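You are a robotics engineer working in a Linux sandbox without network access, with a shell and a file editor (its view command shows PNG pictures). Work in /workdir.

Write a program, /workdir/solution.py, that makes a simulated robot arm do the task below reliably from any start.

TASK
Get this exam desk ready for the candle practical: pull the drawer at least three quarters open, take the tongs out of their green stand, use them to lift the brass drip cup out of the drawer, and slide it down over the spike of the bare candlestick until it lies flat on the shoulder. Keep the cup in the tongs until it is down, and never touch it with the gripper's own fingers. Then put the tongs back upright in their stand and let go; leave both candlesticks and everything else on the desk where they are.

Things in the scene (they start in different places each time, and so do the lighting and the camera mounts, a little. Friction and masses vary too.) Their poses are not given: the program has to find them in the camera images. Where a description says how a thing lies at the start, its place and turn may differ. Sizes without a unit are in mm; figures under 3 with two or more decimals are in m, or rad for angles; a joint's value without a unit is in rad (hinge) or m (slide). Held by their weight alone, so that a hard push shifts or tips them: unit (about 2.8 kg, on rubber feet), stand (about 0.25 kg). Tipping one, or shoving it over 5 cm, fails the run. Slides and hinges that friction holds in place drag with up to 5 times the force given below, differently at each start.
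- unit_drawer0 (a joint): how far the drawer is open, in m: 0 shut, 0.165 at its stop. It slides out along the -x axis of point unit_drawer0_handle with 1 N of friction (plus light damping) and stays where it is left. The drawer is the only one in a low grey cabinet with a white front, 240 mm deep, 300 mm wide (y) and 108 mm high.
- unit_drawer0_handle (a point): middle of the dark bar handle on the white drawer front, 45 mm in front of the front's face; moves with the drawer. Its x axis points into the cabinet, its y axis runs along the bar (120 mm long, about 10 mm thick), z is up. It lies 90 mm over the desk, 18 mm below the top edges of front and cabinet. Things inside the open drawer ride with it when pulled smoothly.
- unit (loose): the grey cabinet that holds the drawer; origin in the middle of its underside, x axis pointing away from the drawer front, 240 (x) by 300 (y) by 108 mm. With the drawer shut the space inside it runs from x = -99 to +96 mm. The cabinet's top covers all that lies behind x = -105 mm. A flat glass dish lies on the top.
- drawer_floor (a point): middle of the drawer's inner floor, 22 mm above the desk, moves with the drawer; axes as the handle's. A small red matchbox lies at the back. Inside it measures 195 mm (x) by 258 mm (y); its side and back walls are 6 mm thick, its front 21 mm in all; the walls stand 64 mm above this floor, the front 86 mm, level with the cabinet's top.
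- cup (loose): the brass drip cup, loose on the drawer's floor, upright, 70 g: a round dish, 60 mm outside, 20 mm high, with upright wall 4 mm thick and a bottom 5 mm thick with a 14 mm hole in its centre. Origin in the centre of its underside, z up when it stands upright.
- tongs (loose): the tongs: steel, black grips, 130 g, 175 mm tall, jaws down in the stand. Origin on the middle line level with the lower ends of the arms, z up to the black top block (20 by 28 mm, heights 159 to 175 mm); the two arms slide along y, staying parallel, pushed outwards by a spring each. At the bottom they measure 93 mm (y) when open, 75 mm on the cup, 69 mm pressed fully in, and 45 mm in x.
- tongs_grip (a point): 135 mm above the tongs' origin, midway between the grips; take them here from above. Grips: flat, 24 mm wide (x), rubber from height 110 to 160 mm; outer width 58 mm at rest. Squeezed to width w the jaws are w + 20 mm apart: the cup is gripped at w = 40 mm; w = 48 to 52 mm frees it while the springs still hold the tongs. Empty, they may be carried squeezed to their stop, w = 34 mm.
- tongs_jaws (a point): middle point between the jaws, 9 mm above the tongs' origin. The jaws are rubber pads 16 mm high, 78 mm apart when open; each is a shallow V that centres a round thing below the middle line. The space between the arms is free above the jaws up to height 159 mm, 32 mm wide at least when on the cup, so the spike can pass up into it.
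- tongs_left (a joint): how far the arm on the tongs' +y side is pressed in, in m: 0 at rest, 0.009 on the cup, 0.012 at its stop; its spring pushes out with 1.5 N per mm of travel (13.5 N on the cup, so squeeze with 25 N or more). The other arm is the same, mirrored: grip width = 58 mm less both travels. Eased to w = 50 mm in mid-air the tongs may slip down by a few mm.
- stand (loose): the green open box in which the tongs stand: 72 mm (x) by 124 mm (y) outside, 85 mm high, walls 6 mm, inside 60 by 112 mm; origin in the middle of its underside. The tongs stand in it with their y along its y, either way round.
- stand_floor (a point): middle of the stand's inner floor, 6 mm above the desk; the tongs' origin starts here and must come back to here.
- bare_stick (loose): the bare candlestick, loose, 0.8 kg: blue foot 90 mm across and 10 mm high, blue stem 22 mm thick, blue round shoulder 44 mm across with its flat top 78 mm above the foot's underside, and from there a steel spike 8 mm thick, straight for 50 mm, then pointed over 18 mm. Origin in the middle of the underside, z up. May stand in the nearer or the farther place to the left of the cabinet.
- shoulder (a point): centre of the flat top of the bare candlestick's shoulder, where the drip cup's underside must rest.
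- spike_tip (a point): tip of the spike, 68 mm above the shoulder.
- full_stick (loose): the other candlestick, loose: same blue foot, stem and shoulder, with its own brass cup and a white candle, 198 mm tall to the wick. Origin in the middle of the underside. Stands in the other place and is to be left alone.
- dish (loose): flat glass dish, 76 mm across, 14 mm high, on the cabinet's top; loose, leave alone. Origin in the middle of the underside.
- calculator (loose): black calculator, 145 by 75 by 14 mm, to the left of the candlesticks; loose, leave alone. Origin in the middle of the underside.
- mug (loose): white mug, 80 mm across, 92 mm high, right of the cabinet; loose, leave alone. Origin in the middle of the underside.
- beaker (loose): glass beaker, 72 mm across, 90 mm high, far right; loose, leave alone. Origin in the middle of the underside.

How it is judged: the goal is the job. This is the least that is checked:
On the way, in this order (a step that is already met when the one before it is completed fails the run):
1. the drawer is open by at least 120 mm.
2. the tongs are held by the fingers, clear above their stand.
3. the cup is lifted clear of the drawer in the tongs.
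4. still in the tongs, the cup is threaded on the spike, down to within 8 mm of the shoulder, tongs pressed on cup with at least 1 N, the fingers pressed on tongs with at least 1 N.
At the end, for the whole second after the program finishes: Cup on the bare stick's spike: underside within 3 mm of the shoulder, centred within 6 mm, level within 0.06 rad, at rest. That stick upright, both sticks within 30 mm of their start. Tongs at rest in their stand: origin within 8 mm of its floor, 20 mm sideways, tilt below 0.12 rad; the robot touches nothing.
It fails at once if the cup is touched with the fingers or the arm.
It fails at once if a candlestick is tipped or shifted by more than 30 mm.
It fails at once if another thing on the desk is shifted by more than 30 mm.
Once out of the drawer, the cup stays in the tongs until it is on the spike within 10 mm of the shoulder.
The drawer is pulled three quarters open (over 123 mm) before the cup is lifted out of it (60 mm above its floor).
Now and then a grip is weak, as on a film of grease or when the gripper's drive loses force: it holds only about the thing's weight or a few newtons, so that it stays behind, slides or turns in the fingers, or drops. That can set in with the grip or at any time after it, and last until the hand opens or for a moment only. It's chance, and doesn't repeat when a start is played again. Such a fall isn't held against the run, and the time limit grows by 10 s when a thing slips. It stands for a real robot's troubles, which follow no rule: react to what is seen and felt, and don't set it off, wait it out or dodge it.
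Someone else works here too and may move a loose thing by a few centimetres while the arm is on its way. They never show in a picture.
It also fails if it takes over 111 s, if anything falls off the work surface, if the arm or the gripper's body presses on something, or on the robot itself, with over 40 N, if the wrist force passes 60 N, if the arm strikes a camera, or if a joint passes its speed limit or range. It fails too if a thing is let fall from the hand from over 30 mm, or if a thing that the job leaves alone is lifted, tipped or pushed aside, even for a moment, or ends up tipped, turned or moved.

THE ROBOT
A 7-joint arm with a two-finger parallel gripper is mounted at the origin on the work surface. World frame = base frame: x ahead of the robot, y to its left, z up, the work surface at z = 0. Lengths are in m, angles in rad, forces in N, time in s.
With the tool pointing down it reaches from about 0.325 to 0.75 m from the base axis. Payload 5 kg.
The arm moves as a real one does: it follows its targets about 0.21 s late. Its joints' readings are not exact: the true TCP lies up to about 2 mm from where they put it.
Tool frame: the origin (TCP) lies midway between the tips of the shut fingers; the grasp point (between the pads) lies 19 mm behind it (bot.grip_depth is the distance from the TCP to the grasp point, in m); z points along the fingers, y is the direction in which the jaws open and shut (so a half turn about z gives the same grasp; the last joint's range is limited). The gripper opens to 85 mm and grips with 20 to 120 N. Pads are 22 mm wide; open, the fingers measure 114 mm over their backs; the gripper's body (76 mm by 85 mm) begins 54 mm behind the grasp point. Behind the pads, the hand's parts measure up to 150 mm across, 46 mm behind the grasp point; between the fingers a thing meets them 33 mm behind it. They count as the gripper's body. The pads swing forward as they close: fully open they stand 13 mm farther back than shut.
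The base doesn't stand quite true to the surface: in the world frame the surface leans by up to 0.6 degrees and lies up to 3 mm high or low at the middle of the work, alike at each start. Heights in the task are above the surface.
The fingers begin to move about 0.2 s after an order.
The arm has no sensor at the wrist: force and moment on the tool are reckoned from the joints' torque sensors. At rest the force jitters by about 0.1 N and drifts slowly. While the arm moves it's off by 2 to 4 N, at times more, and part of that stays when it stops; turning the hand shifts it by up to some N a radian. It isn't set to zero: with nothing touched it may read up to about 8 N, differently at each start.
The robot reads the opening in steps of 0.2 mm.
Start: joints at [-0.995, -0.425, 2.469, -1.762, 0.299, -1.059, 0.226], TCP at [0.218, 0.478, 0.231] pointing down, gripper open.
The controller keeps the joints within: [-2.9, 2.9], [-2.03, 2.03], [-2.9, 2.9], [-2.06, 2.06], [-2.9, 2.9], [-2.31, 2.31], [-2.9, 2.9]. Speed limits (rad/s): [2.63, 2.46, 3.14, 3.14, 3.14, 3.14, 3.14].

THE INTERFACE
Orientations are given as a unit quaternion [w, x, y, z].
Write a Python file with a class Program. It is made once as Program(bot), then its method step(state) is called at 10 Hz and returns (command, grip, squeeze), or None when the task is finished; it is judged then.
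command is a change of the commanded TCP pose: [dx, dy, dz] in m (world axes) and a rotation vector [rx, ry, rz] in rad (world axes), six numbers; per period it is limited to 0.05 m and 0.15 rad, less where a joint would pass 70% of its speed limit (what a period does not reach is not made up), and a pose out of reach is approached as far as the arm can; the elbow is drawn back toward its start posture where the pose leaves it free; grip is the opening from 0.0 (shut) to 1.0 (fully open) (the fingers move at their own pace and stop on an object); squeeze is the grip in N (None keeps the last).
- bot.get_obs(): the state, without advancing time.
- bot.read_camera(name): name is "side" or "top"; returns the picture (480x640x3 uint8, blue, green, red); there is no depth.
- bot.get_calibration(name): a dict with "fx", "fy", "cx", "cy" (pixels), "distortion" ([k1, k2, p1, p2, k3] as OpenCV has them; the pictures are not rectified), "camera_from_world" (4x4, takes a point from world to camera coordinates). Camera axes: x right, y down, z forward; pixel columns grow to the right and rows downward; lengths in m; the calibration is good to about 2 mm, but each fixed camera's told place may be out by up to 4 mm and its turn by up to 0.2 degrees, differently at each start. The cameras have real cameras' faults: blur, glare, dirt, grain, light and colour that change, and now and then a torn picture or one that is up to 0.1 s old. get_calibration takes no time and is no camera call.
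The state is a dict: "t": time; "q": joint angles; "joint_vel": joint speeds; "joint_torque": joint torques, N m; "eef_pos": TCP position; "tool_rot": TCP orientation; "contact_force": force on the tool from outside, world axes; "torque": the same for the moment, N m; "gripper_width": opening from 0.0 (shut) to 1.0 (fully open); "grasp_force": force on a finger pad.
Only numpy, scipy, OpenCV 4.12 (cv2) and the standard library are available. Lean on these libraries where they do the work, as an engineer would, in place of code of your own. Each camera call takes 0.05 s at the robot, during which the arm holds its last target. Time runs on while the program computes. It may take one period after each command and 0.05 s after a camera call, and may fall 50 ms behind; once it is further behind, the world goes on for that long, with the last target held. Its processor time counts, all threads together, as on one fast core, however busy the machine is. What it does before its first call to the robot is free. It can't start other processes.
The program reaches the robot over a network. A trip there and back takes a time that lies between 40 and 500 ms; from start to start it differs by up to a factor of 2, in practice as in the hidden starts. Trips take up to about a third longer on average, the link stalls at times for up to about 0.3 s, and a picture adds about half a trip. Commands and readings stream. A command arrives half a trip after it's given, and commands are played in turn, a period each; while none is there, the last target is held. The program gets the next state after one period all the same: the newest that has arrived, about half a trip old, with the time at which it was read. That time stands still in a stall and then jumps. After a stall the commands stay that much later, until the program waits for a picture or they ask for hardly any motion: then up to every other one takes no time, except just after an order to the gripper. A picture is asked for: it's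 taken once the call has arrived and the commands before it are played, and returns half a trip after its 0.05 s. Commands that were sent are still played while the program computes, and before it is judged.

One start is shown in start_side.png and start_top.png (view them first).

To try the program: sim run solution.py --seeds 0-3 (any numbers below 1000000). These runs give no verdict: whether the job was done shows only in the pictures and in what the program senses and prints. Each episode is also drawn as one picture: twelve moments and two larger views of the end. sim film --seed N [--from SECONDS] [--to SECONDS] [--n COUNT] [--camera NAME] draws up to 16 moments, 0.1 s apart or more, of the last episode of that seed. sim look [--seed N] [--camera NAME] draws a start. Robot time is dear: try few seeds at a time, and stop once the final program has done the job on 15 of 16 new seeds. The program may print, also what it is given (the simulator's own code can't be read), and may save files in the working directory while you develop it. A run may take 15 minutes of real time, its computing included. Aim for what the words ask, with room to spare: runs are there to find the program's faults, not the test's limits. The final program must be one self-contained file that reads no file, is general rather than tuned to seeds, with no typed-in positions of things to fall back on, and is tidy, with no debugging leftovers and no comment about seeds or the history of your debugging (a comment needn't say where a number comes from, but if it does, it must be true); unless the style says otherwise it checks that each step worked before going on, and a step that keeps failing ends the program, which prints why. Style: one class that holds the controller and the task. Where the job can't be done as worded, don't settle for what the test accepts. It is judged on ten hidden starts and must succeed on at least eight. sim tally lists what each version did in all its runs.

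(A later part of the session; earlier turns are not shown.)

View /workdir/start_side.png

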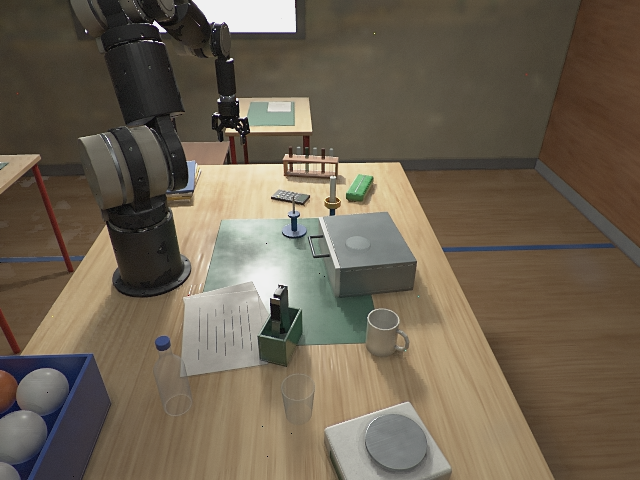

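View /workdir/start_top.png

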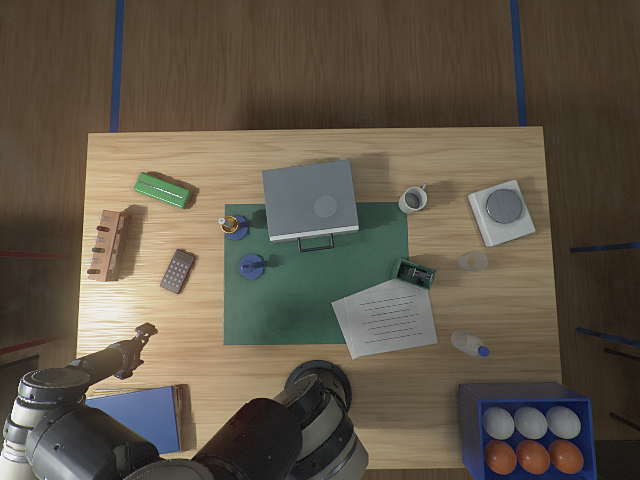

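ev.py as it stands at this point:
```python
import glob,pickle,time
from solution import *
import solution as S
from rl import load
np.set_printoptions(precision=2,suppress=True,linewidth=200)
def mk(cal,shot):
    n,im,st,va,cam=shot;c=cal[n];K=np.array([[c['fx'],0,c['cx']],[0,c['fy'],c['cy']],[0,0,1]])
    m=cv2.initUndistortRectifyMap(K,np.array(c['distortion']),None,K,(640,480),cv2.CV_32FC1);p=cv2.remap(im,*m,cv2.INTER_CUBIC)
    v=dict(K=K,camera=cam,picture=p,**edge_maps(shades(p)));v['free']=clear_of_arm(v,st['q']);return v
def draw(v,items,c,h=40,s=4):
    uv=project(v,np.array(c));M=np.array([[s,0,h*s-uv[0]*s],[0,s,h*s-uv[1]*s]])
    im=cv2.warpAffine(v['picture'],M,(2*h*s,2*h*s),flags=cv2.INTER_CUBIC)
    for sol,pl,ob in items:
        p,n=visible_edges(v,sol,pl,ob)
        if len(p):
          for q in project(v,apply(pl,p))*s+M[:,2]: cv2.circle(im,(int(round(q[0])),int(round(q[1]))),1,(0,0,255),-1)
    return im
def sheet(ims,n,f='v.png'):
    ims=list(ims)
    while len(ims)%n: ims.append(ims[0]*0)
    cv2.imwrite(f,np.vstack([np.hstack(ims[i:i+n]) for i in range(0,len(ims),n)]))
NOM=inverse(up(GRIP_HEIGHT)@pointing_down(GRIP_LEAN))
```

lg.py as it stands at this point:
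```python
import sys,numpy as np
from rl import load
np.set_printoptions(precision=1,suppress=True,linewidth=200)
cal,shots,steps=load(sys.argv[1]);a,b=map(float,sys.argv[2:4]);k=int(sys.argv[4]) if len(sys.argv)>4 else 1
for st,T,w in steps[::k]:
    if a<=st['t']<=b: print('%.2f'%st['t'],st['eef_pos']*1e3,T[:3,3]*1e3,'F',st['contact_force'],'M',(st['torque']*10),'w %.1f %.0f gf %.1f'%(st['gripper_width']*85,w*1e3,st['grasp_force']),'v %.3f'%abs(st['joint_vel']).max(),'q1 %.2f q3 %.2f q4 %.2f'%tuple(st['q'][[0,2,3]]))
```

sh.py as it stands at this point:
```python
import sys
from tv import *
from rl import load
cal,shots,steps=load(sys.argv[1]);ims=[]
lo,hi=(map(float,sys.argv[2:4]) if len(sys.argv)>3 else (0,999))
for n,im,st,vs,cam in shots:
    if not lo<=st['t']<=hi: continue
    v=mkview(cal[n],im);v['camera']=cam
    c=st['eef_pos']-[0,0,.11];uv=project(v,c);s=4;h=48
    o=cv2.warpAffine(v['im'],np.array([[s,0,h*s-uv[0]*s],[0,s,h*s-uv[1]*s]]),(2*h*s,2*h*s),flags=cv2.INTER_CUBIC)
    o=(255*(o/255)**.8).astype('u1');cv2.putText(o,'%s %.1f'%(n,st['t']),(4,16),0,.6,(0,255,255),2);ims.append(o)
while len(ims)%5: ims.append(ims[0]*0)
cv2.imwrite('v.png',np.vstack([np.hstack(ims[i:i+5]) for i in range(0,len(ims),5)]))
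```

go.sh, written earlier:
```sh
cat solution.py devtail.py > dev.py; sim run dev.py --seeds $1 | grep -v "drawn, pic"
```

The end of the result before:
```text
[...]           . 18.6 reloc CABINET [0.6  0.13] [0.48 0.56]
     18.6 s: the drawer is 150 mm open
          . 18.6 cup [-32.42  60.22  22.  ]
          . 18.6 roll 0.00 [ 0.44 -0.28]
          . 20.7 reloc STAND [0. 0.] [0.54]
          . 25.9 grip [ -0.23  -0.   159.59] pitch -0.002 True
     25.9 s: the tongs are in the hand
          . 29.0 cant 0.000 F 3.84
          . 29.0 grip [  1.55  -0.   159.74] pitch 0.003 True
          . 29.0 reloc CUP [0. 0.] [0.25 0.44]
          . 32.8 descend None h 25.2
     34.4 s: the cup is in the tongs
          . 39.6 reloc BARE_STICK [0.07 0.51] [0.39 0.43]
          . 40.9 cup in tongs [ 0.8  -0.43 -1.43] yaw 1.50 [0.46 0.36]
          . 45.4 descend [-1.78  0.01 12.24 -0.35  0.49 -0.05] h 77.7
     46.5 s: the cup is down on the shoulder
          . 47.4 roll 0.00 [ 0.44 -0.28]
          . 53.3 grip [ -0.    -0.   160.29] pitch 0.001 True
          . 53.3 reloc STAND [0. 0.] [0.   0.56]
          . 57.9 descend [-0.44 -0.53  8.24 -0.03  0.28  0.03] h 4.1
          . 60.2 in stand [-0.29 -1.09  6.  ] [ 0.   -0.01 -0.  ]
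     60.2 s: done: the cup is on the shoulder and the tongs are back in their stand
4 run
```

```bash
cd /workdir; cat > t8.py <<'E'
from ev import *
import sys,os
ims=[]
fs=sorted(glob.glob('runs/*'),key=os.path.getmtime)[-int(sys.argv[1]):]
for f in fs:
    cal,shots,steps=load(f)
    pairs=[(a,b) for a,b in zip(shots,shots[1:]) if a[0]=='top' and b[0]=='side']
    sp=[p for p in pairs if p[1][2]['eef_pos'][1]>.15 and 'cup_in_tongs' in p[1][3]]
    if not sp or pairs[-1] is sp[-1]: continue
    a,b=sp[-1];vs=[mk(cal,a),mk(cal,b)];st=b[2];w=st['gripper_width']*OPEN
    G=arm_frames(st['q'])[-1]@pad_frame(w)@b[3]['held'];last=pairs[-1][1][3];C=G@last['cup_in_tongs'];ob=[(tongs_shape(w),G)]
    sup=refine(brass_views(vs),CUP,C,FIXED,ob)
    v2=[mk(cal,x) for x in pairs[-1]];seat=last['stick']@up(SHOULDER)
    r=refine(brass_views(v2[:1]),CUP,seat,SLIDING);r2=refine(v2[:1],shape(cylinders=[(45,0,10)]),last['stick'],SLIDING,[(CUP,seat)])
    print(f,sup[1],sup[2].ravel(),'placed cup-stick',(r[0]-seat)[:2,3]*1e3,r[1],'foot',(r2[0]-last['stick'])[:2,3]*1e3)
    ims+=[draw(v,[(CUP,C,ob)],C[:3,3],h=20,s=6) for v in vs]+[draw(v,[],seat[:3,3],h=20,s=6) for v in v2]
sheet(ims,8)
E
python3 t8.py 9
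```

View /workdir/v.png

```text
runs/7813.pkl [0.39 0.32] [-0.2   0.03 -0.06 -0.2 ] placed cup-stick [-0.63  0.83] [0.54] foot [0.27 0.55]
runs/19407.pkl [0.41 0.28] [ 0.21  0.07 -0.05 -0.37] placed cup-stick [ 0.04 -0.29] [0.56] foot [ 0.35 -0.15]
runs/16548.pkl [0.38 0.26] [-0.04  0.06 -0.08 -0.24] placed cup-stick [0.09 0.06] [0.59] foot [0.42 0.53]
runs/41273.pkl [0.39 0.43] [-0.17 -0.07 -0.06  0.15] placed cup-stick [0.65 0.03] [0.6] foot [ 0.98 -0.83]
runs/52934.pkl [0.47 0.32] [ 0.   -0.    0.01 -0.29] placed cup-stick [-0.76  0.47] [0.58] foot [ 0.05 -0.09]
runs/22720.pkl [0.25 0.47] [-0.09  0.05 -0.12 -0.13] placed cup-stick [-0.92  0.19] [0.52] foot [-0.07  0.01]
runs/10580.pkl [0.34 0.37] [-0.12  0.06  0.29  0.18] placed cup-stick [0.05 2.26] [0.47] foot [-0.04  0.49]
runs/40677.pkl [0.43 0.38] [-0.25  0.12  0.06 -0.17] placed cup-stick [-0.43 -0.77] [0.66] foot [-0.34 -0.48]
```

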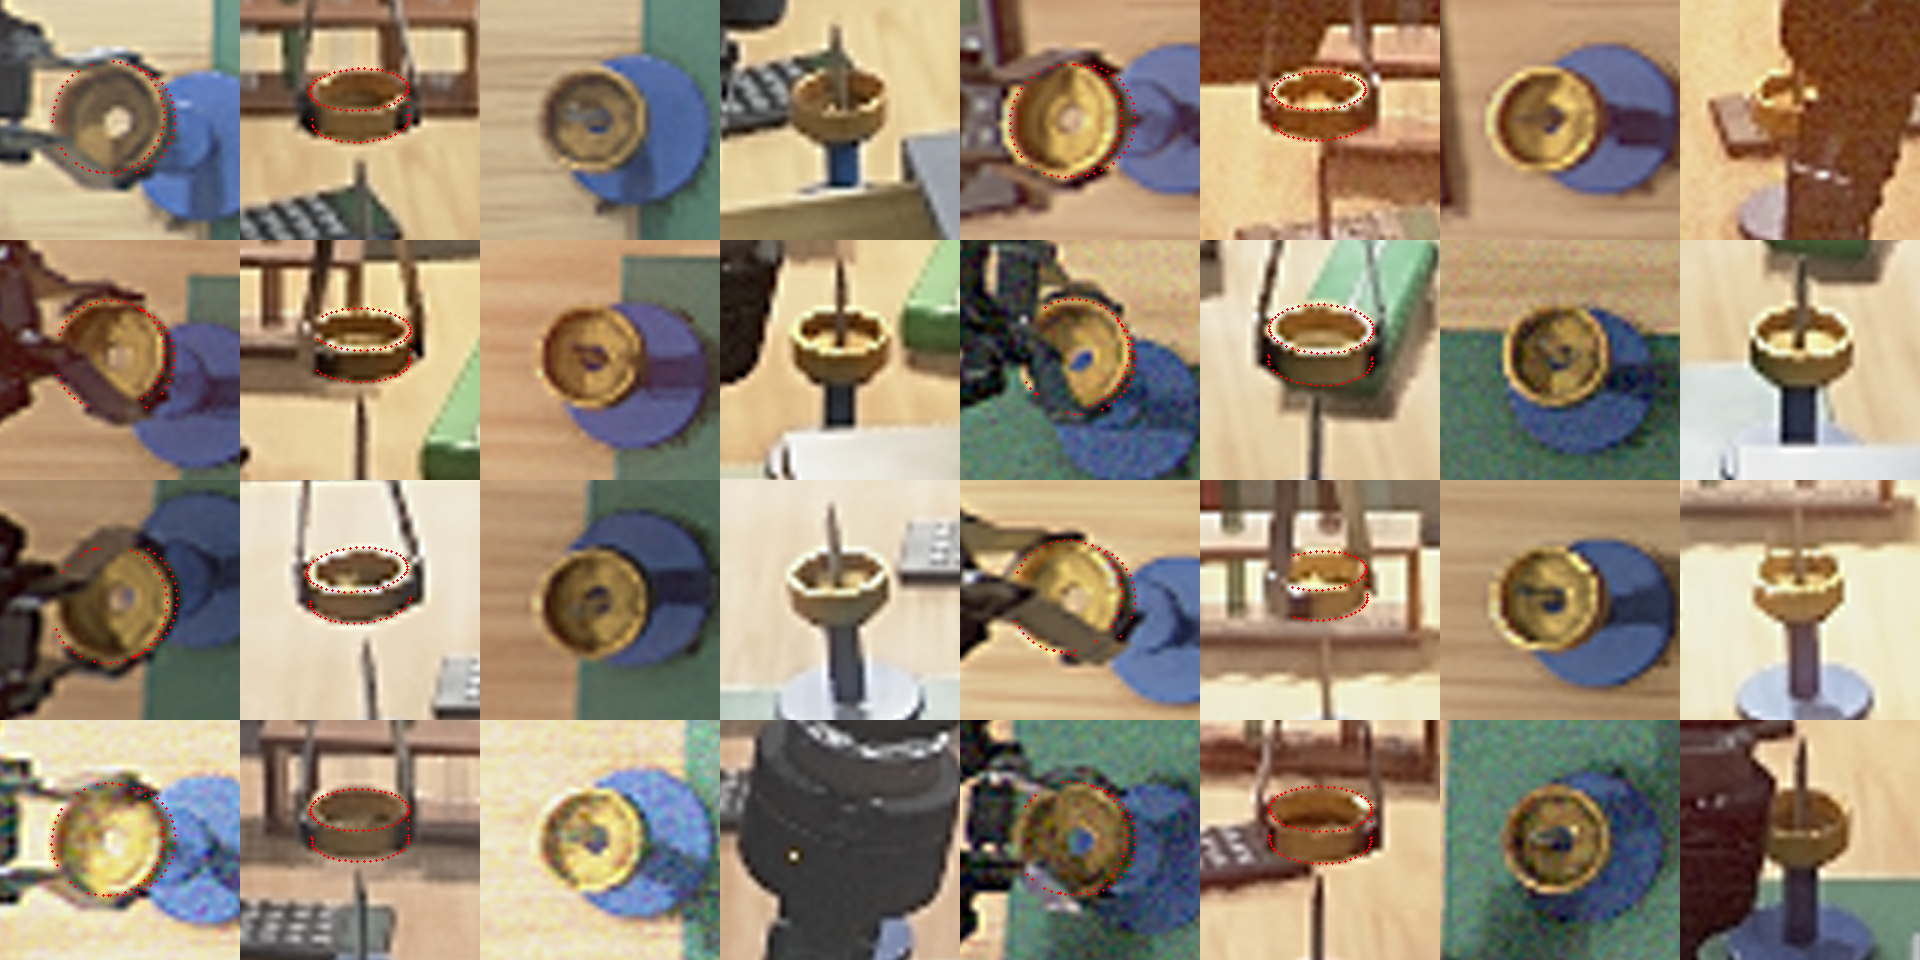

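```bash
cd /workdir; sh go.sh 10-13
```

```text
seed 10: ran (66.36 s, 1.38 s of it while the program computed)
  peaks (forces smoothed over 0.04 s; joint_speed as a share of its limit): {'wrist_N': 21.89, 'joint_speed': 0.35}
  printed:
    runs/49652.pkl
          .  8.2 reloc SHUT_CABINET [0.17 1.11] [0.64 0.54]
          . 19.1 reloc CABINET [ 0.01 -0.3 ] [0.57 0.56]
     19.1 s: the drawer is 149 mm open
          . 19.1 cup [-41.33 -54.04  22.  ]
          . 19.1 roll -0.21 [ 0.42 -0.41]
          . 21.8 reloc STAND [0. 0.] [0.48]
          . 29.2 grip [ -0.61   0.   158.5 ] pitch 0.012 True
     29.2 s: the tongs are in the hand
          . 32.0 cant 0.061 F 5.19
          . 32.0 grip [ -0.66  -0.03 158.75] pitch -0.001 True
          . 32.0 reloc CUP [0. 0.] [0.   0.46]
          . 35.6 descend [-0.6   1.44  5.38  0.18  0.08 -0.13] h 30.0
     37.4 s: the cup is in the tongs
          . 43.5 reloc BARE_STICK [0.09 0.19] [0.43 0.48]
          . 44.8 cup in tongs [  0.76  -0.51 -10.62] yaw 1.84 [0.63 0.3 ]
          . 49.3 descend [-0.76 -0.58  7.98 -0.35 -0.01 -0.04] h 78.3
     50.4 s: the cup is down on the shoulder
          . 51.3 roll -0.12 [ 0.42 -0.41]
          . 56.0 grip [ -0.82  -0.03 159.77] pitch 0.001 True
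          . 56.0 reloc STAND [ 5.28 15.57] [0.   0.55]
          . 56.0 roll -0.09 [ 0.43 -0.4 ]
          . 57.7 grip [ -1.07  -0.03 160.6 ] pitch -0.001 True
          . 57.7 reloc STAND [0. 0.] [0.   0.53]
          . 62.1 descend [-0.16 -0.97  4.23  0.01  0.17  0.1 ] h 11.7
          . 65.0 in stand [0.07 0.68 6.  ] [-0. -0. -0.]
     65.0 s: done: the cup is on the shoulder and the tongs are back in their stand
seed 11: ran (59.88 s, 1.13 s of it while the program computed)
  peaks (forces smoothed over 0.04 s; joint_speed as a share of its limit): {'wrist_N': 14.99, 'joint_speed': 0.32}
  printed:
    runs/5456.pkl
          .  5.7 reloc SHUT_CABINET [-0.27 -0.88] [0.64 0.54]
          . 17.0 reloc CABINET [ 0.9  -0.07] [0.57 0.58]
     17.0 s: the drawer is 149 mm open
          . 17.0 cup [-56.8   63.05  22.  ]
          . 17.0 roll 0.00 [ 0.42 -0.19]
          . 19.1 reloc STAND [0. 0.] [0.48]
          . 24.3 grip [  0.07   0.   159.71] pitch 0.000 True
     24.3 s: the tongs are in the hand
          . 27.4 cant 0.000 F 3.83
          . 27.4 grip [  0.25   0.   159.44] pitch -0.005 True
          . 27.4 reloc CUP [ 0.04 -1.47] [0.52 0.38]
          . 31.2 descend None h 25.3
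     32.8 s: the cup is in the tongs
          . 38.2 reloc BARE_STICK [-0.18  0.73] [0.45 0.48]
          . 39.4 cup in tongs [ 3.08  1.52 -1.38] yaw 1.50 [0.31 0.38]
          . 43.9 descend [-1.1  -0.11 11.41 -0.34  0.25  0.  ] h 77.6
     45.0 s: the cup is down on the shoulder
          . 45.9 roll 0.00 [ 0.42 -0.19]
          . 51.7 grip [  0.11   0.   159.83] pitch 0.002 True
          . 51.7 reloc STAND [0. 0.] [0.   0.55]
          . 56.2 descend [ 0.05 -0.39  8.76 -0.07  0.31  0.02] h 4.7
          . 58.5 in stand [ 0.09 -0.4   6.  ] [-0. -0. -0.]
     58.5 s: done: the cup is on the shoulder and the tongs are back in their stand
seed 12: ran (60.45 s, 1.18 s of it while the program computed)
  peaks (forces smoothed over 0.04 s; joint_speed as a share of its limit): {'wrist_N': 14.59, 'joint_speed': 0.37}
  printed:
    runs/33482.pkl
          .  5.9 reloc SHUT_CABINET [-0.29  0.39] [0.6  0.54]
          . 17.3 reloc CABINET [ 0.13 -0.52] [0.58 0.56]
     17.3 s: the drawer is 149 mm open
          . 17.3 cup [-48.06 -39.04  22.  ]
          . 17.3 roll 0.00 [ 0.41 -0.22]
          . 19.4 reloc STAND [0. 0.] [0.43]
          . 24.7 grip [  1.04  -0.   159.24] pitch -0.000 True
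     24.7 s: the tongs are in the hand
          . 27.7 cant 0.000 F 3.83
          . 27.7 grip [  1.99  -0.   159.46] pitch 0.001 True
          . 27.7 reloc CUP [-0.52 -2.04] [0.33 0.46]
          . 31.5 descend None h 25.4
     33.1 s: the cup is in the tongs
          . 38.6 reloc BARE_STICK [0.15 0.81] [0.48 0.44]
          . 39.7 cup in tongs [ 2.06 -0.14 -1.5 ] yaw 1.50 [0.33 0.36]
          . 44.3 descend [-1.27  0.27 15.33 -0.62  0.49 -0.1 ] h 77.3
     45.4 s: the cup is down on the shoulder
          . 46.3 roll 0.00 [ 0.41 -0.22]
          . 52.1 grip [  1.27  -0.   159.61] pitch 0.002 True
          . 52.1 reloc STAND [0. 0.] [0.   0.47]
          . 56.6 descend [-0.26 -0.02  3.77 -0.03  0.12  0.05] h 5.0
          . 59.1 in stand [-0.05 -0.88  6.  ] [0. 0. 0.]
     59.1 s: done: the cup is on the shoulder and the tongs are back in their stand
seed 13: ran (61.85 s, 1.22 s of it while the program computed)
  peaks (forces smoothed over 0.04 s; joint_speed as a share of its limit): {'wrist_N': 12.19, 'joint_speed': 0.38}
  printed:
    runs/14482.pkl
          .  7.6 reloc SHUT_CABINET [0.1  0.52] [0.6  0.58]
          . 18.6 reloc CABINET [ 0.47 -0.09] [0.52 0.54]
     18.6 s: the drawer is 149 mm open
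          . 18.6 cup [-57.72  64.29  22.  ]
          . 18.6 roll 0.00 [ 0.44 -0.38]
          . 21.1 reloc STAND [0. 0.] [0.47]
          . 26.5 grip [  0.88  -0.   159.82] pitch 0.001 True
     26.5 s: the tongs are in the hand
          . 29.7 cant 0.000 F 3.83
          . 29.7 grip [  1.22  -0.   160.12] pitch 0.002 True
          . 29.7 reloc CUP [-0.41  0.75] [0.39 0.48]
          . 33.5 descend None h 25.1
     35.0 s: the cup is in the tongs
          . 40.5 reloc BARE_STICK [-0.18  0.14] [0.32 0.41]
          . 41.6 cup in tongs [ 1.97  1.08 -0.96] yaw 1.50 [0.47 0.24]
          . 46.0 descend [-0.16 -0.03  5.23 -0.18  0.1   0.05] h 77.8
     47.1 s: the cup is down on the shoulder
          . 48.0 roll 0.00 [ 0.44 -0.38]
          . 53.7 grip [  0.78  -0.   160.21] pitch 0.001 True
          . 53.7 reloc STAND [0. 0.] [0.   0.52]
          . 58.2 descend [-0.02  0.41  3.49  0.03  0.09 -0.02] h 4.8
          . 60.5 in stand [-0.25 -1.24  6.  ] [ 0. -0.  0.]
     60.5 s: done: the cup is on the shoulder and the tongs are back in their stand
4 run
```

```bash
cd /workdir; python3 lg.py 49652 23.2 27.4;echo; python3 lg.py 49652 34 37.6 ; python3 sh.py 49652 20 46
```

View /workdir/v.png

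```text
23.24 [ 415.1 -414.5  153.8] [ 415.2 -414.7  153. ] F [2.8 7.9 3.4] M [-13.3   6.8  -7.6] w 85.0 67 gf 0.0 v 0.032 q1 -2.89 q3 2.28 q4 -1.49
23.34 [ 415.4 -414.5  153.6] [ 415.2 -414.7  153. ] F [2.8 7.5 3.5] M [-12.7   6.6  -7.2] w 74.1 67 gf 0.0 v 0.013 q1 -2.89 q3 2.28 q4 -1.49
23.44 [ 415.5 -414.5  153.5] [ 415.2 -414.7  153. ] F [2.6 7.8 3.6] M [-12.9   6.7  -7.3] w 67.3 60 gf 0.0 v 0.005 q1 -2.89 q3 2.28 q4 -1.49
23.54 [ 415.5 -414.5  153.5] [ 415.2 -414.7  153. ] F [2.7 7.5 3.5] M [-12.9   6.7  -7.2] w 67.3 57 gf 0.0 v 0.003 q1 -2.89 q3 2.28 q4 -1.49
23.64 [ 415.5 -414.6  153.5] [ 415.2 -414.7  153. ] F [2.8 7.6 3.6] M [-13.    6.8  -7.3] w 67.3 54 gf 0.0 v 0.001 q1 -2.89 q3 2.28 q4 -1.49
23.74 [ 415.4 -414.6  153.4] [ 415.2 -414.7  153. ] F [2.8 7.7 3.4] M [-12.8   6.7  -7.3] w 67.3 52 gf 0.0 v 0.004 q1 -2.89 q3 2.28 q4 -1.49
23.84 [ 415.3 -414.6  153.3] [ 415.2 -414.7  153. ] F [2.9 7.6 3.4] M [-12.7   6.7  -7.2] w 67.3 52 gf 0.0 v 0.006 q1 -2.89 q3 2.28 q4 -1.49
23.94 [ 415.2 -414.7  153.2] [ 415.2 -414.7  153. ] F [ 3.   8.1 11.4] M [-14.1   9.8  -7.3] w 60.1 52 gf 3.7 v 0.005 q1 -2.89 q3 2.28 q4 -1.49
24.04 [ 415.1 -414.9  153.4] [ 415.2 -414.7  153. ] F [ 2.6  8.  15.1] M [-14.4  10.8  -7.5] w 57.1 52 gf 6.4 v 0.004 q1 -2.89 q3 2.28 q4 -1.49
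24.14 [ 415.1 -415.1  153.5] [ 415.2 -414.7  153. ] F [ 2.8  8.1 22.1] M [-15.6  13.7  -7.5] w 54.1 52 gf 9.7 v 0.003 q1 -2.89 q3 2.28 q4 -1.49
24.24 [ 415.1 -415.2  153.6] [ 415.2 -414.4  153.1] F [ 3.   8.5 24.8] M [-15.9  14.8  -7.6] w 52.8 52 gf 10.2 v 0.001 q1 -2.89 q3 2.28 q4 -1.49
24.34 [ 415.  -415.2  153.6] [ 415.4 -413.7  153.1] F [ 3.   8.5 25. ] M [-15.9  14.8  -7.4] w 52.8 52 gf 10.2 v 0.001 q1 -2.89 q3 2.28 q4 -1.49
24.44 [ 415.  -415.2  153.6] [ 415.8 -412.5  153.1] F [ 3.1  8.6 24.9] M [-16.   14.9  -7.5] w 52.8 52 gf 10.2 v 0.001 q1 -2.89 q3 2.28 q4 -1.49
24.54 [ 415.1 -415.2  153.6] [ 416.2 -410.9  153.2] F [ 3.1  8.7 24.8] M [-15.9  14.9  -7.5] w 52.8 52 gf 10.2 v 0.001 q1 -2.89 q3 2.28 q4 -1.49
24.64 [ 415.1 -415.2  153.6] [ 416.8 -409.   153.2] F [ 3.2  8.6 24.9] M [-15.9  14.9  -7.5] w 52.8 52 gf 10.2 v 0.001 q1 -2.89 q3 2.28 q4 -1.49
24.74 [ 415.  -415.3  153.6] [ 417.5 -406.7  153.3] F [ 3.2  8.6 24.5] M [-15.6  14.5  -7.6] w 52.8 52 gf 10.2 v 0.003 q1 -2.89 q3 2.28 q4 -1.49
24.84 [ 414.7 -415.   153.6] [ 418.2 -404.2  153.4] F [ 3.2  7.8 24.5] M [-17.4  14.6  -7.4] w 52.8 52 gf 10.1 v 0.015 q1 -2.89 q3 2.28 q4 -1.49
24.94 [ 414.7 -414.3  153.7] [ 419.  -401.5  153.5] F [ 2.1  4.3 20.9] M [-22.9  15.   -6. ] w 52.8 52 gf 7.8 v 0.029 q1 -2.89 q3 2.28 q4 -1.49
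25.04 [ 414.9 -412.9  153.7] [ 419.7 -398.7  153.6] F [ 2.3  4.  19.6] M [-22.   14.8  -5.7] w 52.8 52 gf 7.7 v 0.041 q1 -2.89 q3 2.28 q4 -1.50
25.14 [ 415.5 -410.9  153.7] [ 420.5 -396.   153.7] F [ 2.2  5.  17.7] M [-22.1  13.3  -6.7] w 52.8 52 gf 7.6 v 0.048 q1 -2.88 q3 2.28 q4 -1.50
25.24 [ 416.2 -408.5  153.7] [ 421.3 -393.3  153.8] F [ 2.1  4.7 16.1] M [-19.7  12.4  -5.9] w 52.8 52 gf 7.6 v 0.055 q1 -2.88 q3 2.27 q4 -1.50
25.34 [ 416.9 -406.   153.7] [ 422.  -390.8  153.9] F [ 2.3  4.5 14.8] M [-18.6  12.5  -5.6] w 52.8 52 gf 7.6 v 0.060 q1 -2.87 q3 2.27 q4 -1.51
25.44 [ 417.7 -403.2  153.7] [ 422.7 -388.5  153.9] F [ 2.   5.1 13.3] M [-18.   11.   -6.4] w 52.8 52 gf 7.5 v 0.063 q1 -2.86 q3 2.27 q4 -1.51
25.54 [ 418.6 -400.4  153.8] [ 423.2 -386.5  154. ] F [ 2.8  5.6 11.6] M [-17.4  11.   -6.1] w 52.8 52 gf 7.6 v 0.063 q1 -2.86 q3 2.27 q4 -1.51
25.64 [ 419.3 -397.7  153.8] [ 423.7 -384.9  154.1] F [ 2.6  4.9 10.3] M [-17.5  11.1  -5.6] w 52.8 52 gf 7.4 v 0.063 q1 -2.85 q3 2.27 q4 -1.52
25.74 [ 420.1 -394.9  153.9] [ 424.  -383.7  154.1] F [1.7 4.6 9.1] M [-16.7   9.1  -5.9] w 52.8 52 gf 7.4 v 0.060 q1 -2.85 q3 2.27 q4 -1.52
25.84 [ 420.9 -392.4  153.9] [ 424.2 -383.   154.1] F [2.  5.3 8.6] M [-16.9   9.2  -6.3] w 52.8 52 gf 7.4 v 0.055 q1 -2.84 q3 2.27 q4 -1.52
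25.94 [ 421.6 -390.   153.9] [ 424.3 -382.8  154.1] F [2.2 5.8 7.8] M [-17.1   9.   -6.7] w 52.8 52 gf 7.5 v 0.049 q1 -2.83 q3 2.27 q4 -1.53
26.04 [ 422.3 -387.8  153.9] [ 424.4 -382.5  155.6] F [1.9 6.2 7.6] M [-17.    8.8  -7.1] w 52.8 52 gf 7.5 v 0.046 q1 -2.83 q3 2.27 q4 -1.53
26.14 [ 423.1 -385.8  153.9] [ 424.5 -381.8  158.5] F [2.2 6.1 5.8] M [-15.5   8.2  -6.5] w 52.8 52 gf 7.6 v 0.039 q1 -2.83 q3 2.26 q4 -1.53
26.24 [ 423.8 -384.2  154. ] [ 424.6 -381.5  160. ] F [2.6 6.5 4.6] M [-15.    8.3  -6.5] w 52.8 52 gf 7.7 v 0.026 q1 -2.82 q3 2.26 q4 -1.53
26.34 [ 424.2 -383.3  154. ] [ 424.7 -381.4  160.8] F [3.2 6.4 3.2] M [-13.6   8.1  -5.7] w 52.8 49 gf 7.8 v 0.014 q1 -2.82 q3 2.26 q4 -1.53
26.44 [ 424.5 -383.   154.3] [ 424.9 -380.9  163. ] F [3.1 6.8 1.2] M [-13.1   6.6  -6.3] w 52.8 46 gf 7.9 v 0.012 q1 -2.82 q3 2.26 q4 -1.53
26.54 [ 424.1 -382.3  155.6] [ 425.1 -380.2  166.2] F [4.  7.  1.5] M [-12.8   7.6  -6. ] w 52.6 43 gf 7.8 v 0.047 q1 -2.82 q3 2.26 q4 -1.53
26.64 [ 423.9 -381.8  157.7] [ 425.4 -379.5  169.8] F [3.6 7.4 1.2] M [-13.    7.   -6.6] w 52.6 40 gf 7.8 v 0.035 q1 -2.82 q3 2.26 q4 -1.53
26.74 [ 424.5 -381.5  159.6] [ 425.7 -378.8  173. ] F [3.3 7.2 1.2] M [-13.2   6.2  -6.8] w 52.6 37 gf 7.6 v 0.030 q1 -2.81 q3 2.26 q4 -1.53
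26.84 [ 424.7 -381.1  161.2] [ 425.9 -378.4  175.2] F [2.8 8.  1.2] M [-12.5   5.3  -7.6] w 49.8 36 gf 10.1 v 0.042 q1 -2.81 q3 2.26 q4 -1.53
26.94 [ 424.7 -380.7  163.3] [ 425.9 -378.2  176. ] F [2.8 7.3 1.3] M [-11.5   5.4  -6.9] w 46.8 36 gf 12.6 v 0.058 q1 -2.81 q3 2.25 q4 -1.53
27.04 [ 424.9 -380.3  166.2] [ 426.1 -377.7  178.4] F [2.1 7.3 1.1] M [-12.5   4.2  -7.6] w 43.8 36 gf 15.1 v 0.067 q1 -2.81 q3 2.25 q4 -1.53
27.14 [ 425.4 -379.5  169.6] [ 426.4 -376.2  185.3] F [3.  7.4 1.6] M [-11.9   5.7  -7. ] w 40.8 36 gf 17.4 v 0.065 q1 -2.81 q3 2.25 q4 -1.52
27.24 [ 425.9 -378.8  172.7] [ 427.  -373.9  196.2] F [2.9 7.5 1.9] M [-11.8   6.1  -6.9] w 38.0 36 gf 19.1 v 0.051 q1 -2.80 q3 2.24 q4 -1.52
27.34 [ 426.2 -378.4  174.8] [ 427.8 -370.9  210.2] F [2.9 7.6 2.2] M [-12.8   5.8  -7.3] w 36.4 36 gf 17.7 v 0.037 q1 -2.80 q3 2.24 q4 -1.52

34.08 [ 489.2 -115.8  188.7] [ 489.2 -115.9  183.1] F [2.6 7.4 2.9] M [-14.   6.  -5.] w 52.6 52 gf 5.2 v 0.038 q1 -2.42 q3 2.48 q4 -1.64
34.17 [ 489.2 -115.8  188.4] [ 489.2 -115.9  181.7] F [2.9 7.5 3.1] M [-14.3   6.3  -5. ] w 52.6 52 gf 5.2 v 0.041 q1 -2.42 q3 2.49 q4 -1.64
34.27 [ 489.3 -115.8  187.6] [ 489.2 -115.9  180.3] F [2.7 6.8 3.1] M [-13.7   6.4  -4.2] w 52.6 52 gf 5.2 v 0.047 q1 -2.43 q3 2.49 q4 -1.64
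34.38 [ 489.3 -115.8  186.4] [ 489.2 -115.9  178.8] F [2.8 7.  3.2] M [-14.    6.8  -4.3] w 52.6 52 gf 5.2 v 0.047 q1 -2.43 q3 2.50 q4 -1.65
34.48 [ 489.3 -115.8  185.2] [ 489.3 -115.9  177.4] F [2.5 6.4 3.1] M [-12.9   6.3  -3.8] w 52.6 52 gf 5.2 v 0.045 q1 -2.43 q3 2.50 q4 -1.65
34.58 [ 489.3 -115.8  183.8] [ 489.3 -116.   176. ] F [2.6 6.7 2.9] M [-12.9   6.1  -3.9] w 52.6 52 gf 5.2 v 0.045 q1 -2.43 q3 2.51 q4 -1.65
34.67 [ 489.3 -115.9  182.2] [ 489.3 -116.   174.6] F [2.6 6.6 2.6] M [-12.9   5.9  -4.1] w 52.6 52 gf 5.2 v 0.043 q1 -2.44 q3 2.51 q4 -1.65
34.77 [ 489.2 -115.9  180.7] [ 489.3 -116.   173.2] F [2.9 7.2 2.9] M [-13.8   6.5  -4.3] w 52.6 52 gf 5.2 v 0.042 q1 -2.44 q3 2.51 q4 -1.65
34.88 [ 489.2 -115.9  179.3] [ 489.3 -116.   171.8] F [2.8 6.9 3.1] M [-14.    6.7  -4.4] w 52.6 52 gf 5.2 v 0.040 q1 -2.44 q3 2.52 q4 -1.65
34.98 [ 489.2 -116.   177.9] [ 489.3 -116.   170.4] F [2.8 7.6 3.5] M [-14.9   6.8  -5. ] w 52.6 52 gf 5.2 v 0.040 q1 -2.44 q3 2.52 q4 -1.65
35.08 [ 489.3 -116.   176.5] [ 489.3 -116.   169. ] F [2.4 7.3 3.3] M [-14.3   6.3  -4.9] w 52.6 52 gf 5.2 v 0.038 q1 -2.44 q3 2.53 q4 -1.66
35.17 [ 489.3 -116.   175.1] [ 489.3 -116.   167.5] F [2.4 7.4 3.4] M [-14.7   6.4  -5.1] w 52.6 52 gf 5.2 v 0.037 q1 -2.45 q3 2.53 q4 -1.66
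35.27 [ 489.3 -116.   173.7] [ 489.3 -116.1  166.1] F [2.5 7.  3.5] M [-14.4   6.5  -4.9] w 52.6 52 gf 5.2 v 0.036 q1 -2.45 q3 2.53 q4 -1.66
35.38 [ 489.3 -116.   172.3] [ 489.3 -116.1  164.7] F [2.  7.4 3.6] M [-15.    6.2  -5.6] w 52.6 52 gf 5.2 v 0.035 q1 -2.45 q3 2.54 q4 -1.66
35.48 [ 489.4 -115.9  170.9] [ 489.4 -115.9  170.9] F [1.8 8.7 8.8] M [-12.7   7.2  -6.4] w 52.6 52 gf 4.4 v 0.035 q1 -2.45 q3 2.54 q4 -1.66
35.58 [ 489.5 -116.   169.7] [ 489.4 -115.9  172.4] F [ 2.6  8.9 16.1] M [-11.8  11.   -5.5] w 52.6 52 gf 5.6 v 0.033 q1 -2.45 q3 2.54 q4 -1.66
35.67 [ 489.5 -116.1  168.4] [ 489.4 -115.9  173.9] F [ 2.9  8.6 16.6] M [-12.2  11.1  -5.4] w 52.6 52 gf 6.0 v 0.034 q1 -2.46 q3 2.55 q4 -1.66
35.77 [ 489.6 -116.1  167. ] [ 489.4 -115.9  173.9] F [ 3.   8.5 17.5] M [-12.6  11.4  -5.3] w 52.6 49 gf 6.4 v 0.031 q1 -2.46 q3 2.55 q4 -1.66
35.88 [ 489.4 -116.4  166.5] [ 489.4 -115.9  173.9] F [ 3.3  9.5 14.4] M [-10.8  10.3  -5.6] w 52.6 46 gf 5.3 v 0.022 q1 -2.46 q3 2.55 q4 -1.66
35.98 [ 488.4 -116.8  167.9] [ 489.4 -115.9  173.9] F [2.3 7.9 3.4] M [-15.5   6.7  -5.8] w 52.6 43 gf 5.0 v 0.064 q1 -2.46 q3 2.55 q4 -1.66
36.08 [ 488.7 -116.6  170.5] [ 489.4 -115.9  173.9] F [2.7 7.9 3.3] M [-15.1   6.7  -5.3] w 52.6 40 gf 5.0 v 0.054 q1 -2.46 q3 2.55 q4 -1.66
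36.17 [ 489.3 -116.3  172.8] [ 489.4 -115.9  173.9] F [2.6 8.1 3.9] M [-15.8   6.7  -5.7] w 52.6 37 gf 5.0 v 0.038 q1 -2.46 q3 2.55 q4 -1.66
36.27 [ 489.5 -116.2  173.9] [ 489.4 -115.9  173.9] F [2.3 7.7 3.5] M [-15.    6.2  -5.7] w 49.8 36 gf 7.1 v 0.013 q1 -2.46 q3 2.55 q4 -1.66
36.38 [ 489.5 -116.4  174.1] [ 489.4 -115.9  173.9] F [2.2 7.7 3.8] M [-15.7   6.5  -5.8] w 46.8 36 gf 9.4 v 0.011 q1 -2.46 q3 2.55 q4 -1.66
36.48 [ 489.4 -116.   173.9] [ 489.4 -115.9  173.9] F [2.4 7.4 3.7] M [-14.7   6.3  -5.3] w 43.8 36 gf 11.6 v 0.019 q1 -2.46 q3 2.55 q4 -1.66
36.58 [ 489.4 -115.6  173.8] [ 489.4 -115.9  173.9] F [ 1.2  8.2 10.1] M [-13.7   8.8  -5.9] w 41.2 36 gf 25.3 v 0.013 q1 -2.46 q3 2.56 q4 -1.66
36.67 [ 489.4 -115.5  173.8] [ 489.4 -115.9  173.9] F [1.4 8.  9.8] M [-13.9   8.6  -5.8] w 41.2 36 gf 25.3 v 0.011 q1 -2.46 q3 2.56 q4 -1.66
36.77 [ 489.4 -115.6  173.9] [ 489.4 -115.9  173.9] F [1.9 8.2 8. ] M [-13.4   8.   -5.7] w 41.2 36 gf 25.5 v 0.013 q1 -2.46 q3 2.56 q4 -1.66
36.88 [ 489.3 -115.7  173.9] [ 489.4 -115.9  173.9] F [2.  8.1 6.1] M [-12.9   7.   -5.7] w 41.2 36 gf 25.7 v 0.011 q1 -2.46 q3 2.56 q4 -1.66
36.98 [ 489.3 -115.9  174. ] [ 489.4 -115.9  173.9] F [2.2 7.8 5.3] M [-13.9   6.5  -5.7] w 41.2 36 gf 25.8 v 0.010 q1 -2.46 q3 2.56 q4 -1.66
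37.08 [ 489.2 -115.9  174. ] [ 489.4 -115.9  173.9] F [2.  8.  5.3] M [-13.9   6.5  -5.9] w 41.2 36 gf 25.8 v 0.010 q1 -2.46 q3 2.56 q4 -1.66
37.17 [ 489.2 -115.9  174. ] [ 489.4 -115.9  173.9] F [2.  7.9 5.5] M [-13.9   6.6  -6. ] w 41.2 36 gf 25.8 v 0.009 q1 -2.46 q3 2.56 q4 -1.66
37.27 [ 489.2 -115.9  174. ] [ 489.4 -115.9  173.9] F [1.9 8.  5.3] M [-14.    6.5  -5.9] w 41.2 36 gf 25.8 v 0.009 q1 -2.46 q3 2.56 q4 -1.66
37.38 [ 489.3 -115.9  174. ] [ 489.4 -115.9  175.9] F [2.  8.2 5.6] M [-14.2   6.9  -6. ] w 41.2 36 gf 25.8 v 0.008 q1 -2.46 q3 2.56 q4 -1.66
37.48 [ 489.4 -115.9  174. ] [ 489.4 -115.9  181.9] F [2.1 8.  5.4] M [-14.2   6.9  -6. ] w 41.2 36 gf 25.8 v 0.009 q1 -2.46 q3 2.56 q4 -1.66
37.58 [ 489.4 -115.9  174. ] [ 489.4 -115.9  191.4] F [1.8 8.  5.5] M [-14.2   7.   -5.9] w 41.2 36 gf 25.8 v 0.008 q1 -2.46 q3 2.57 q4 -1.66
```

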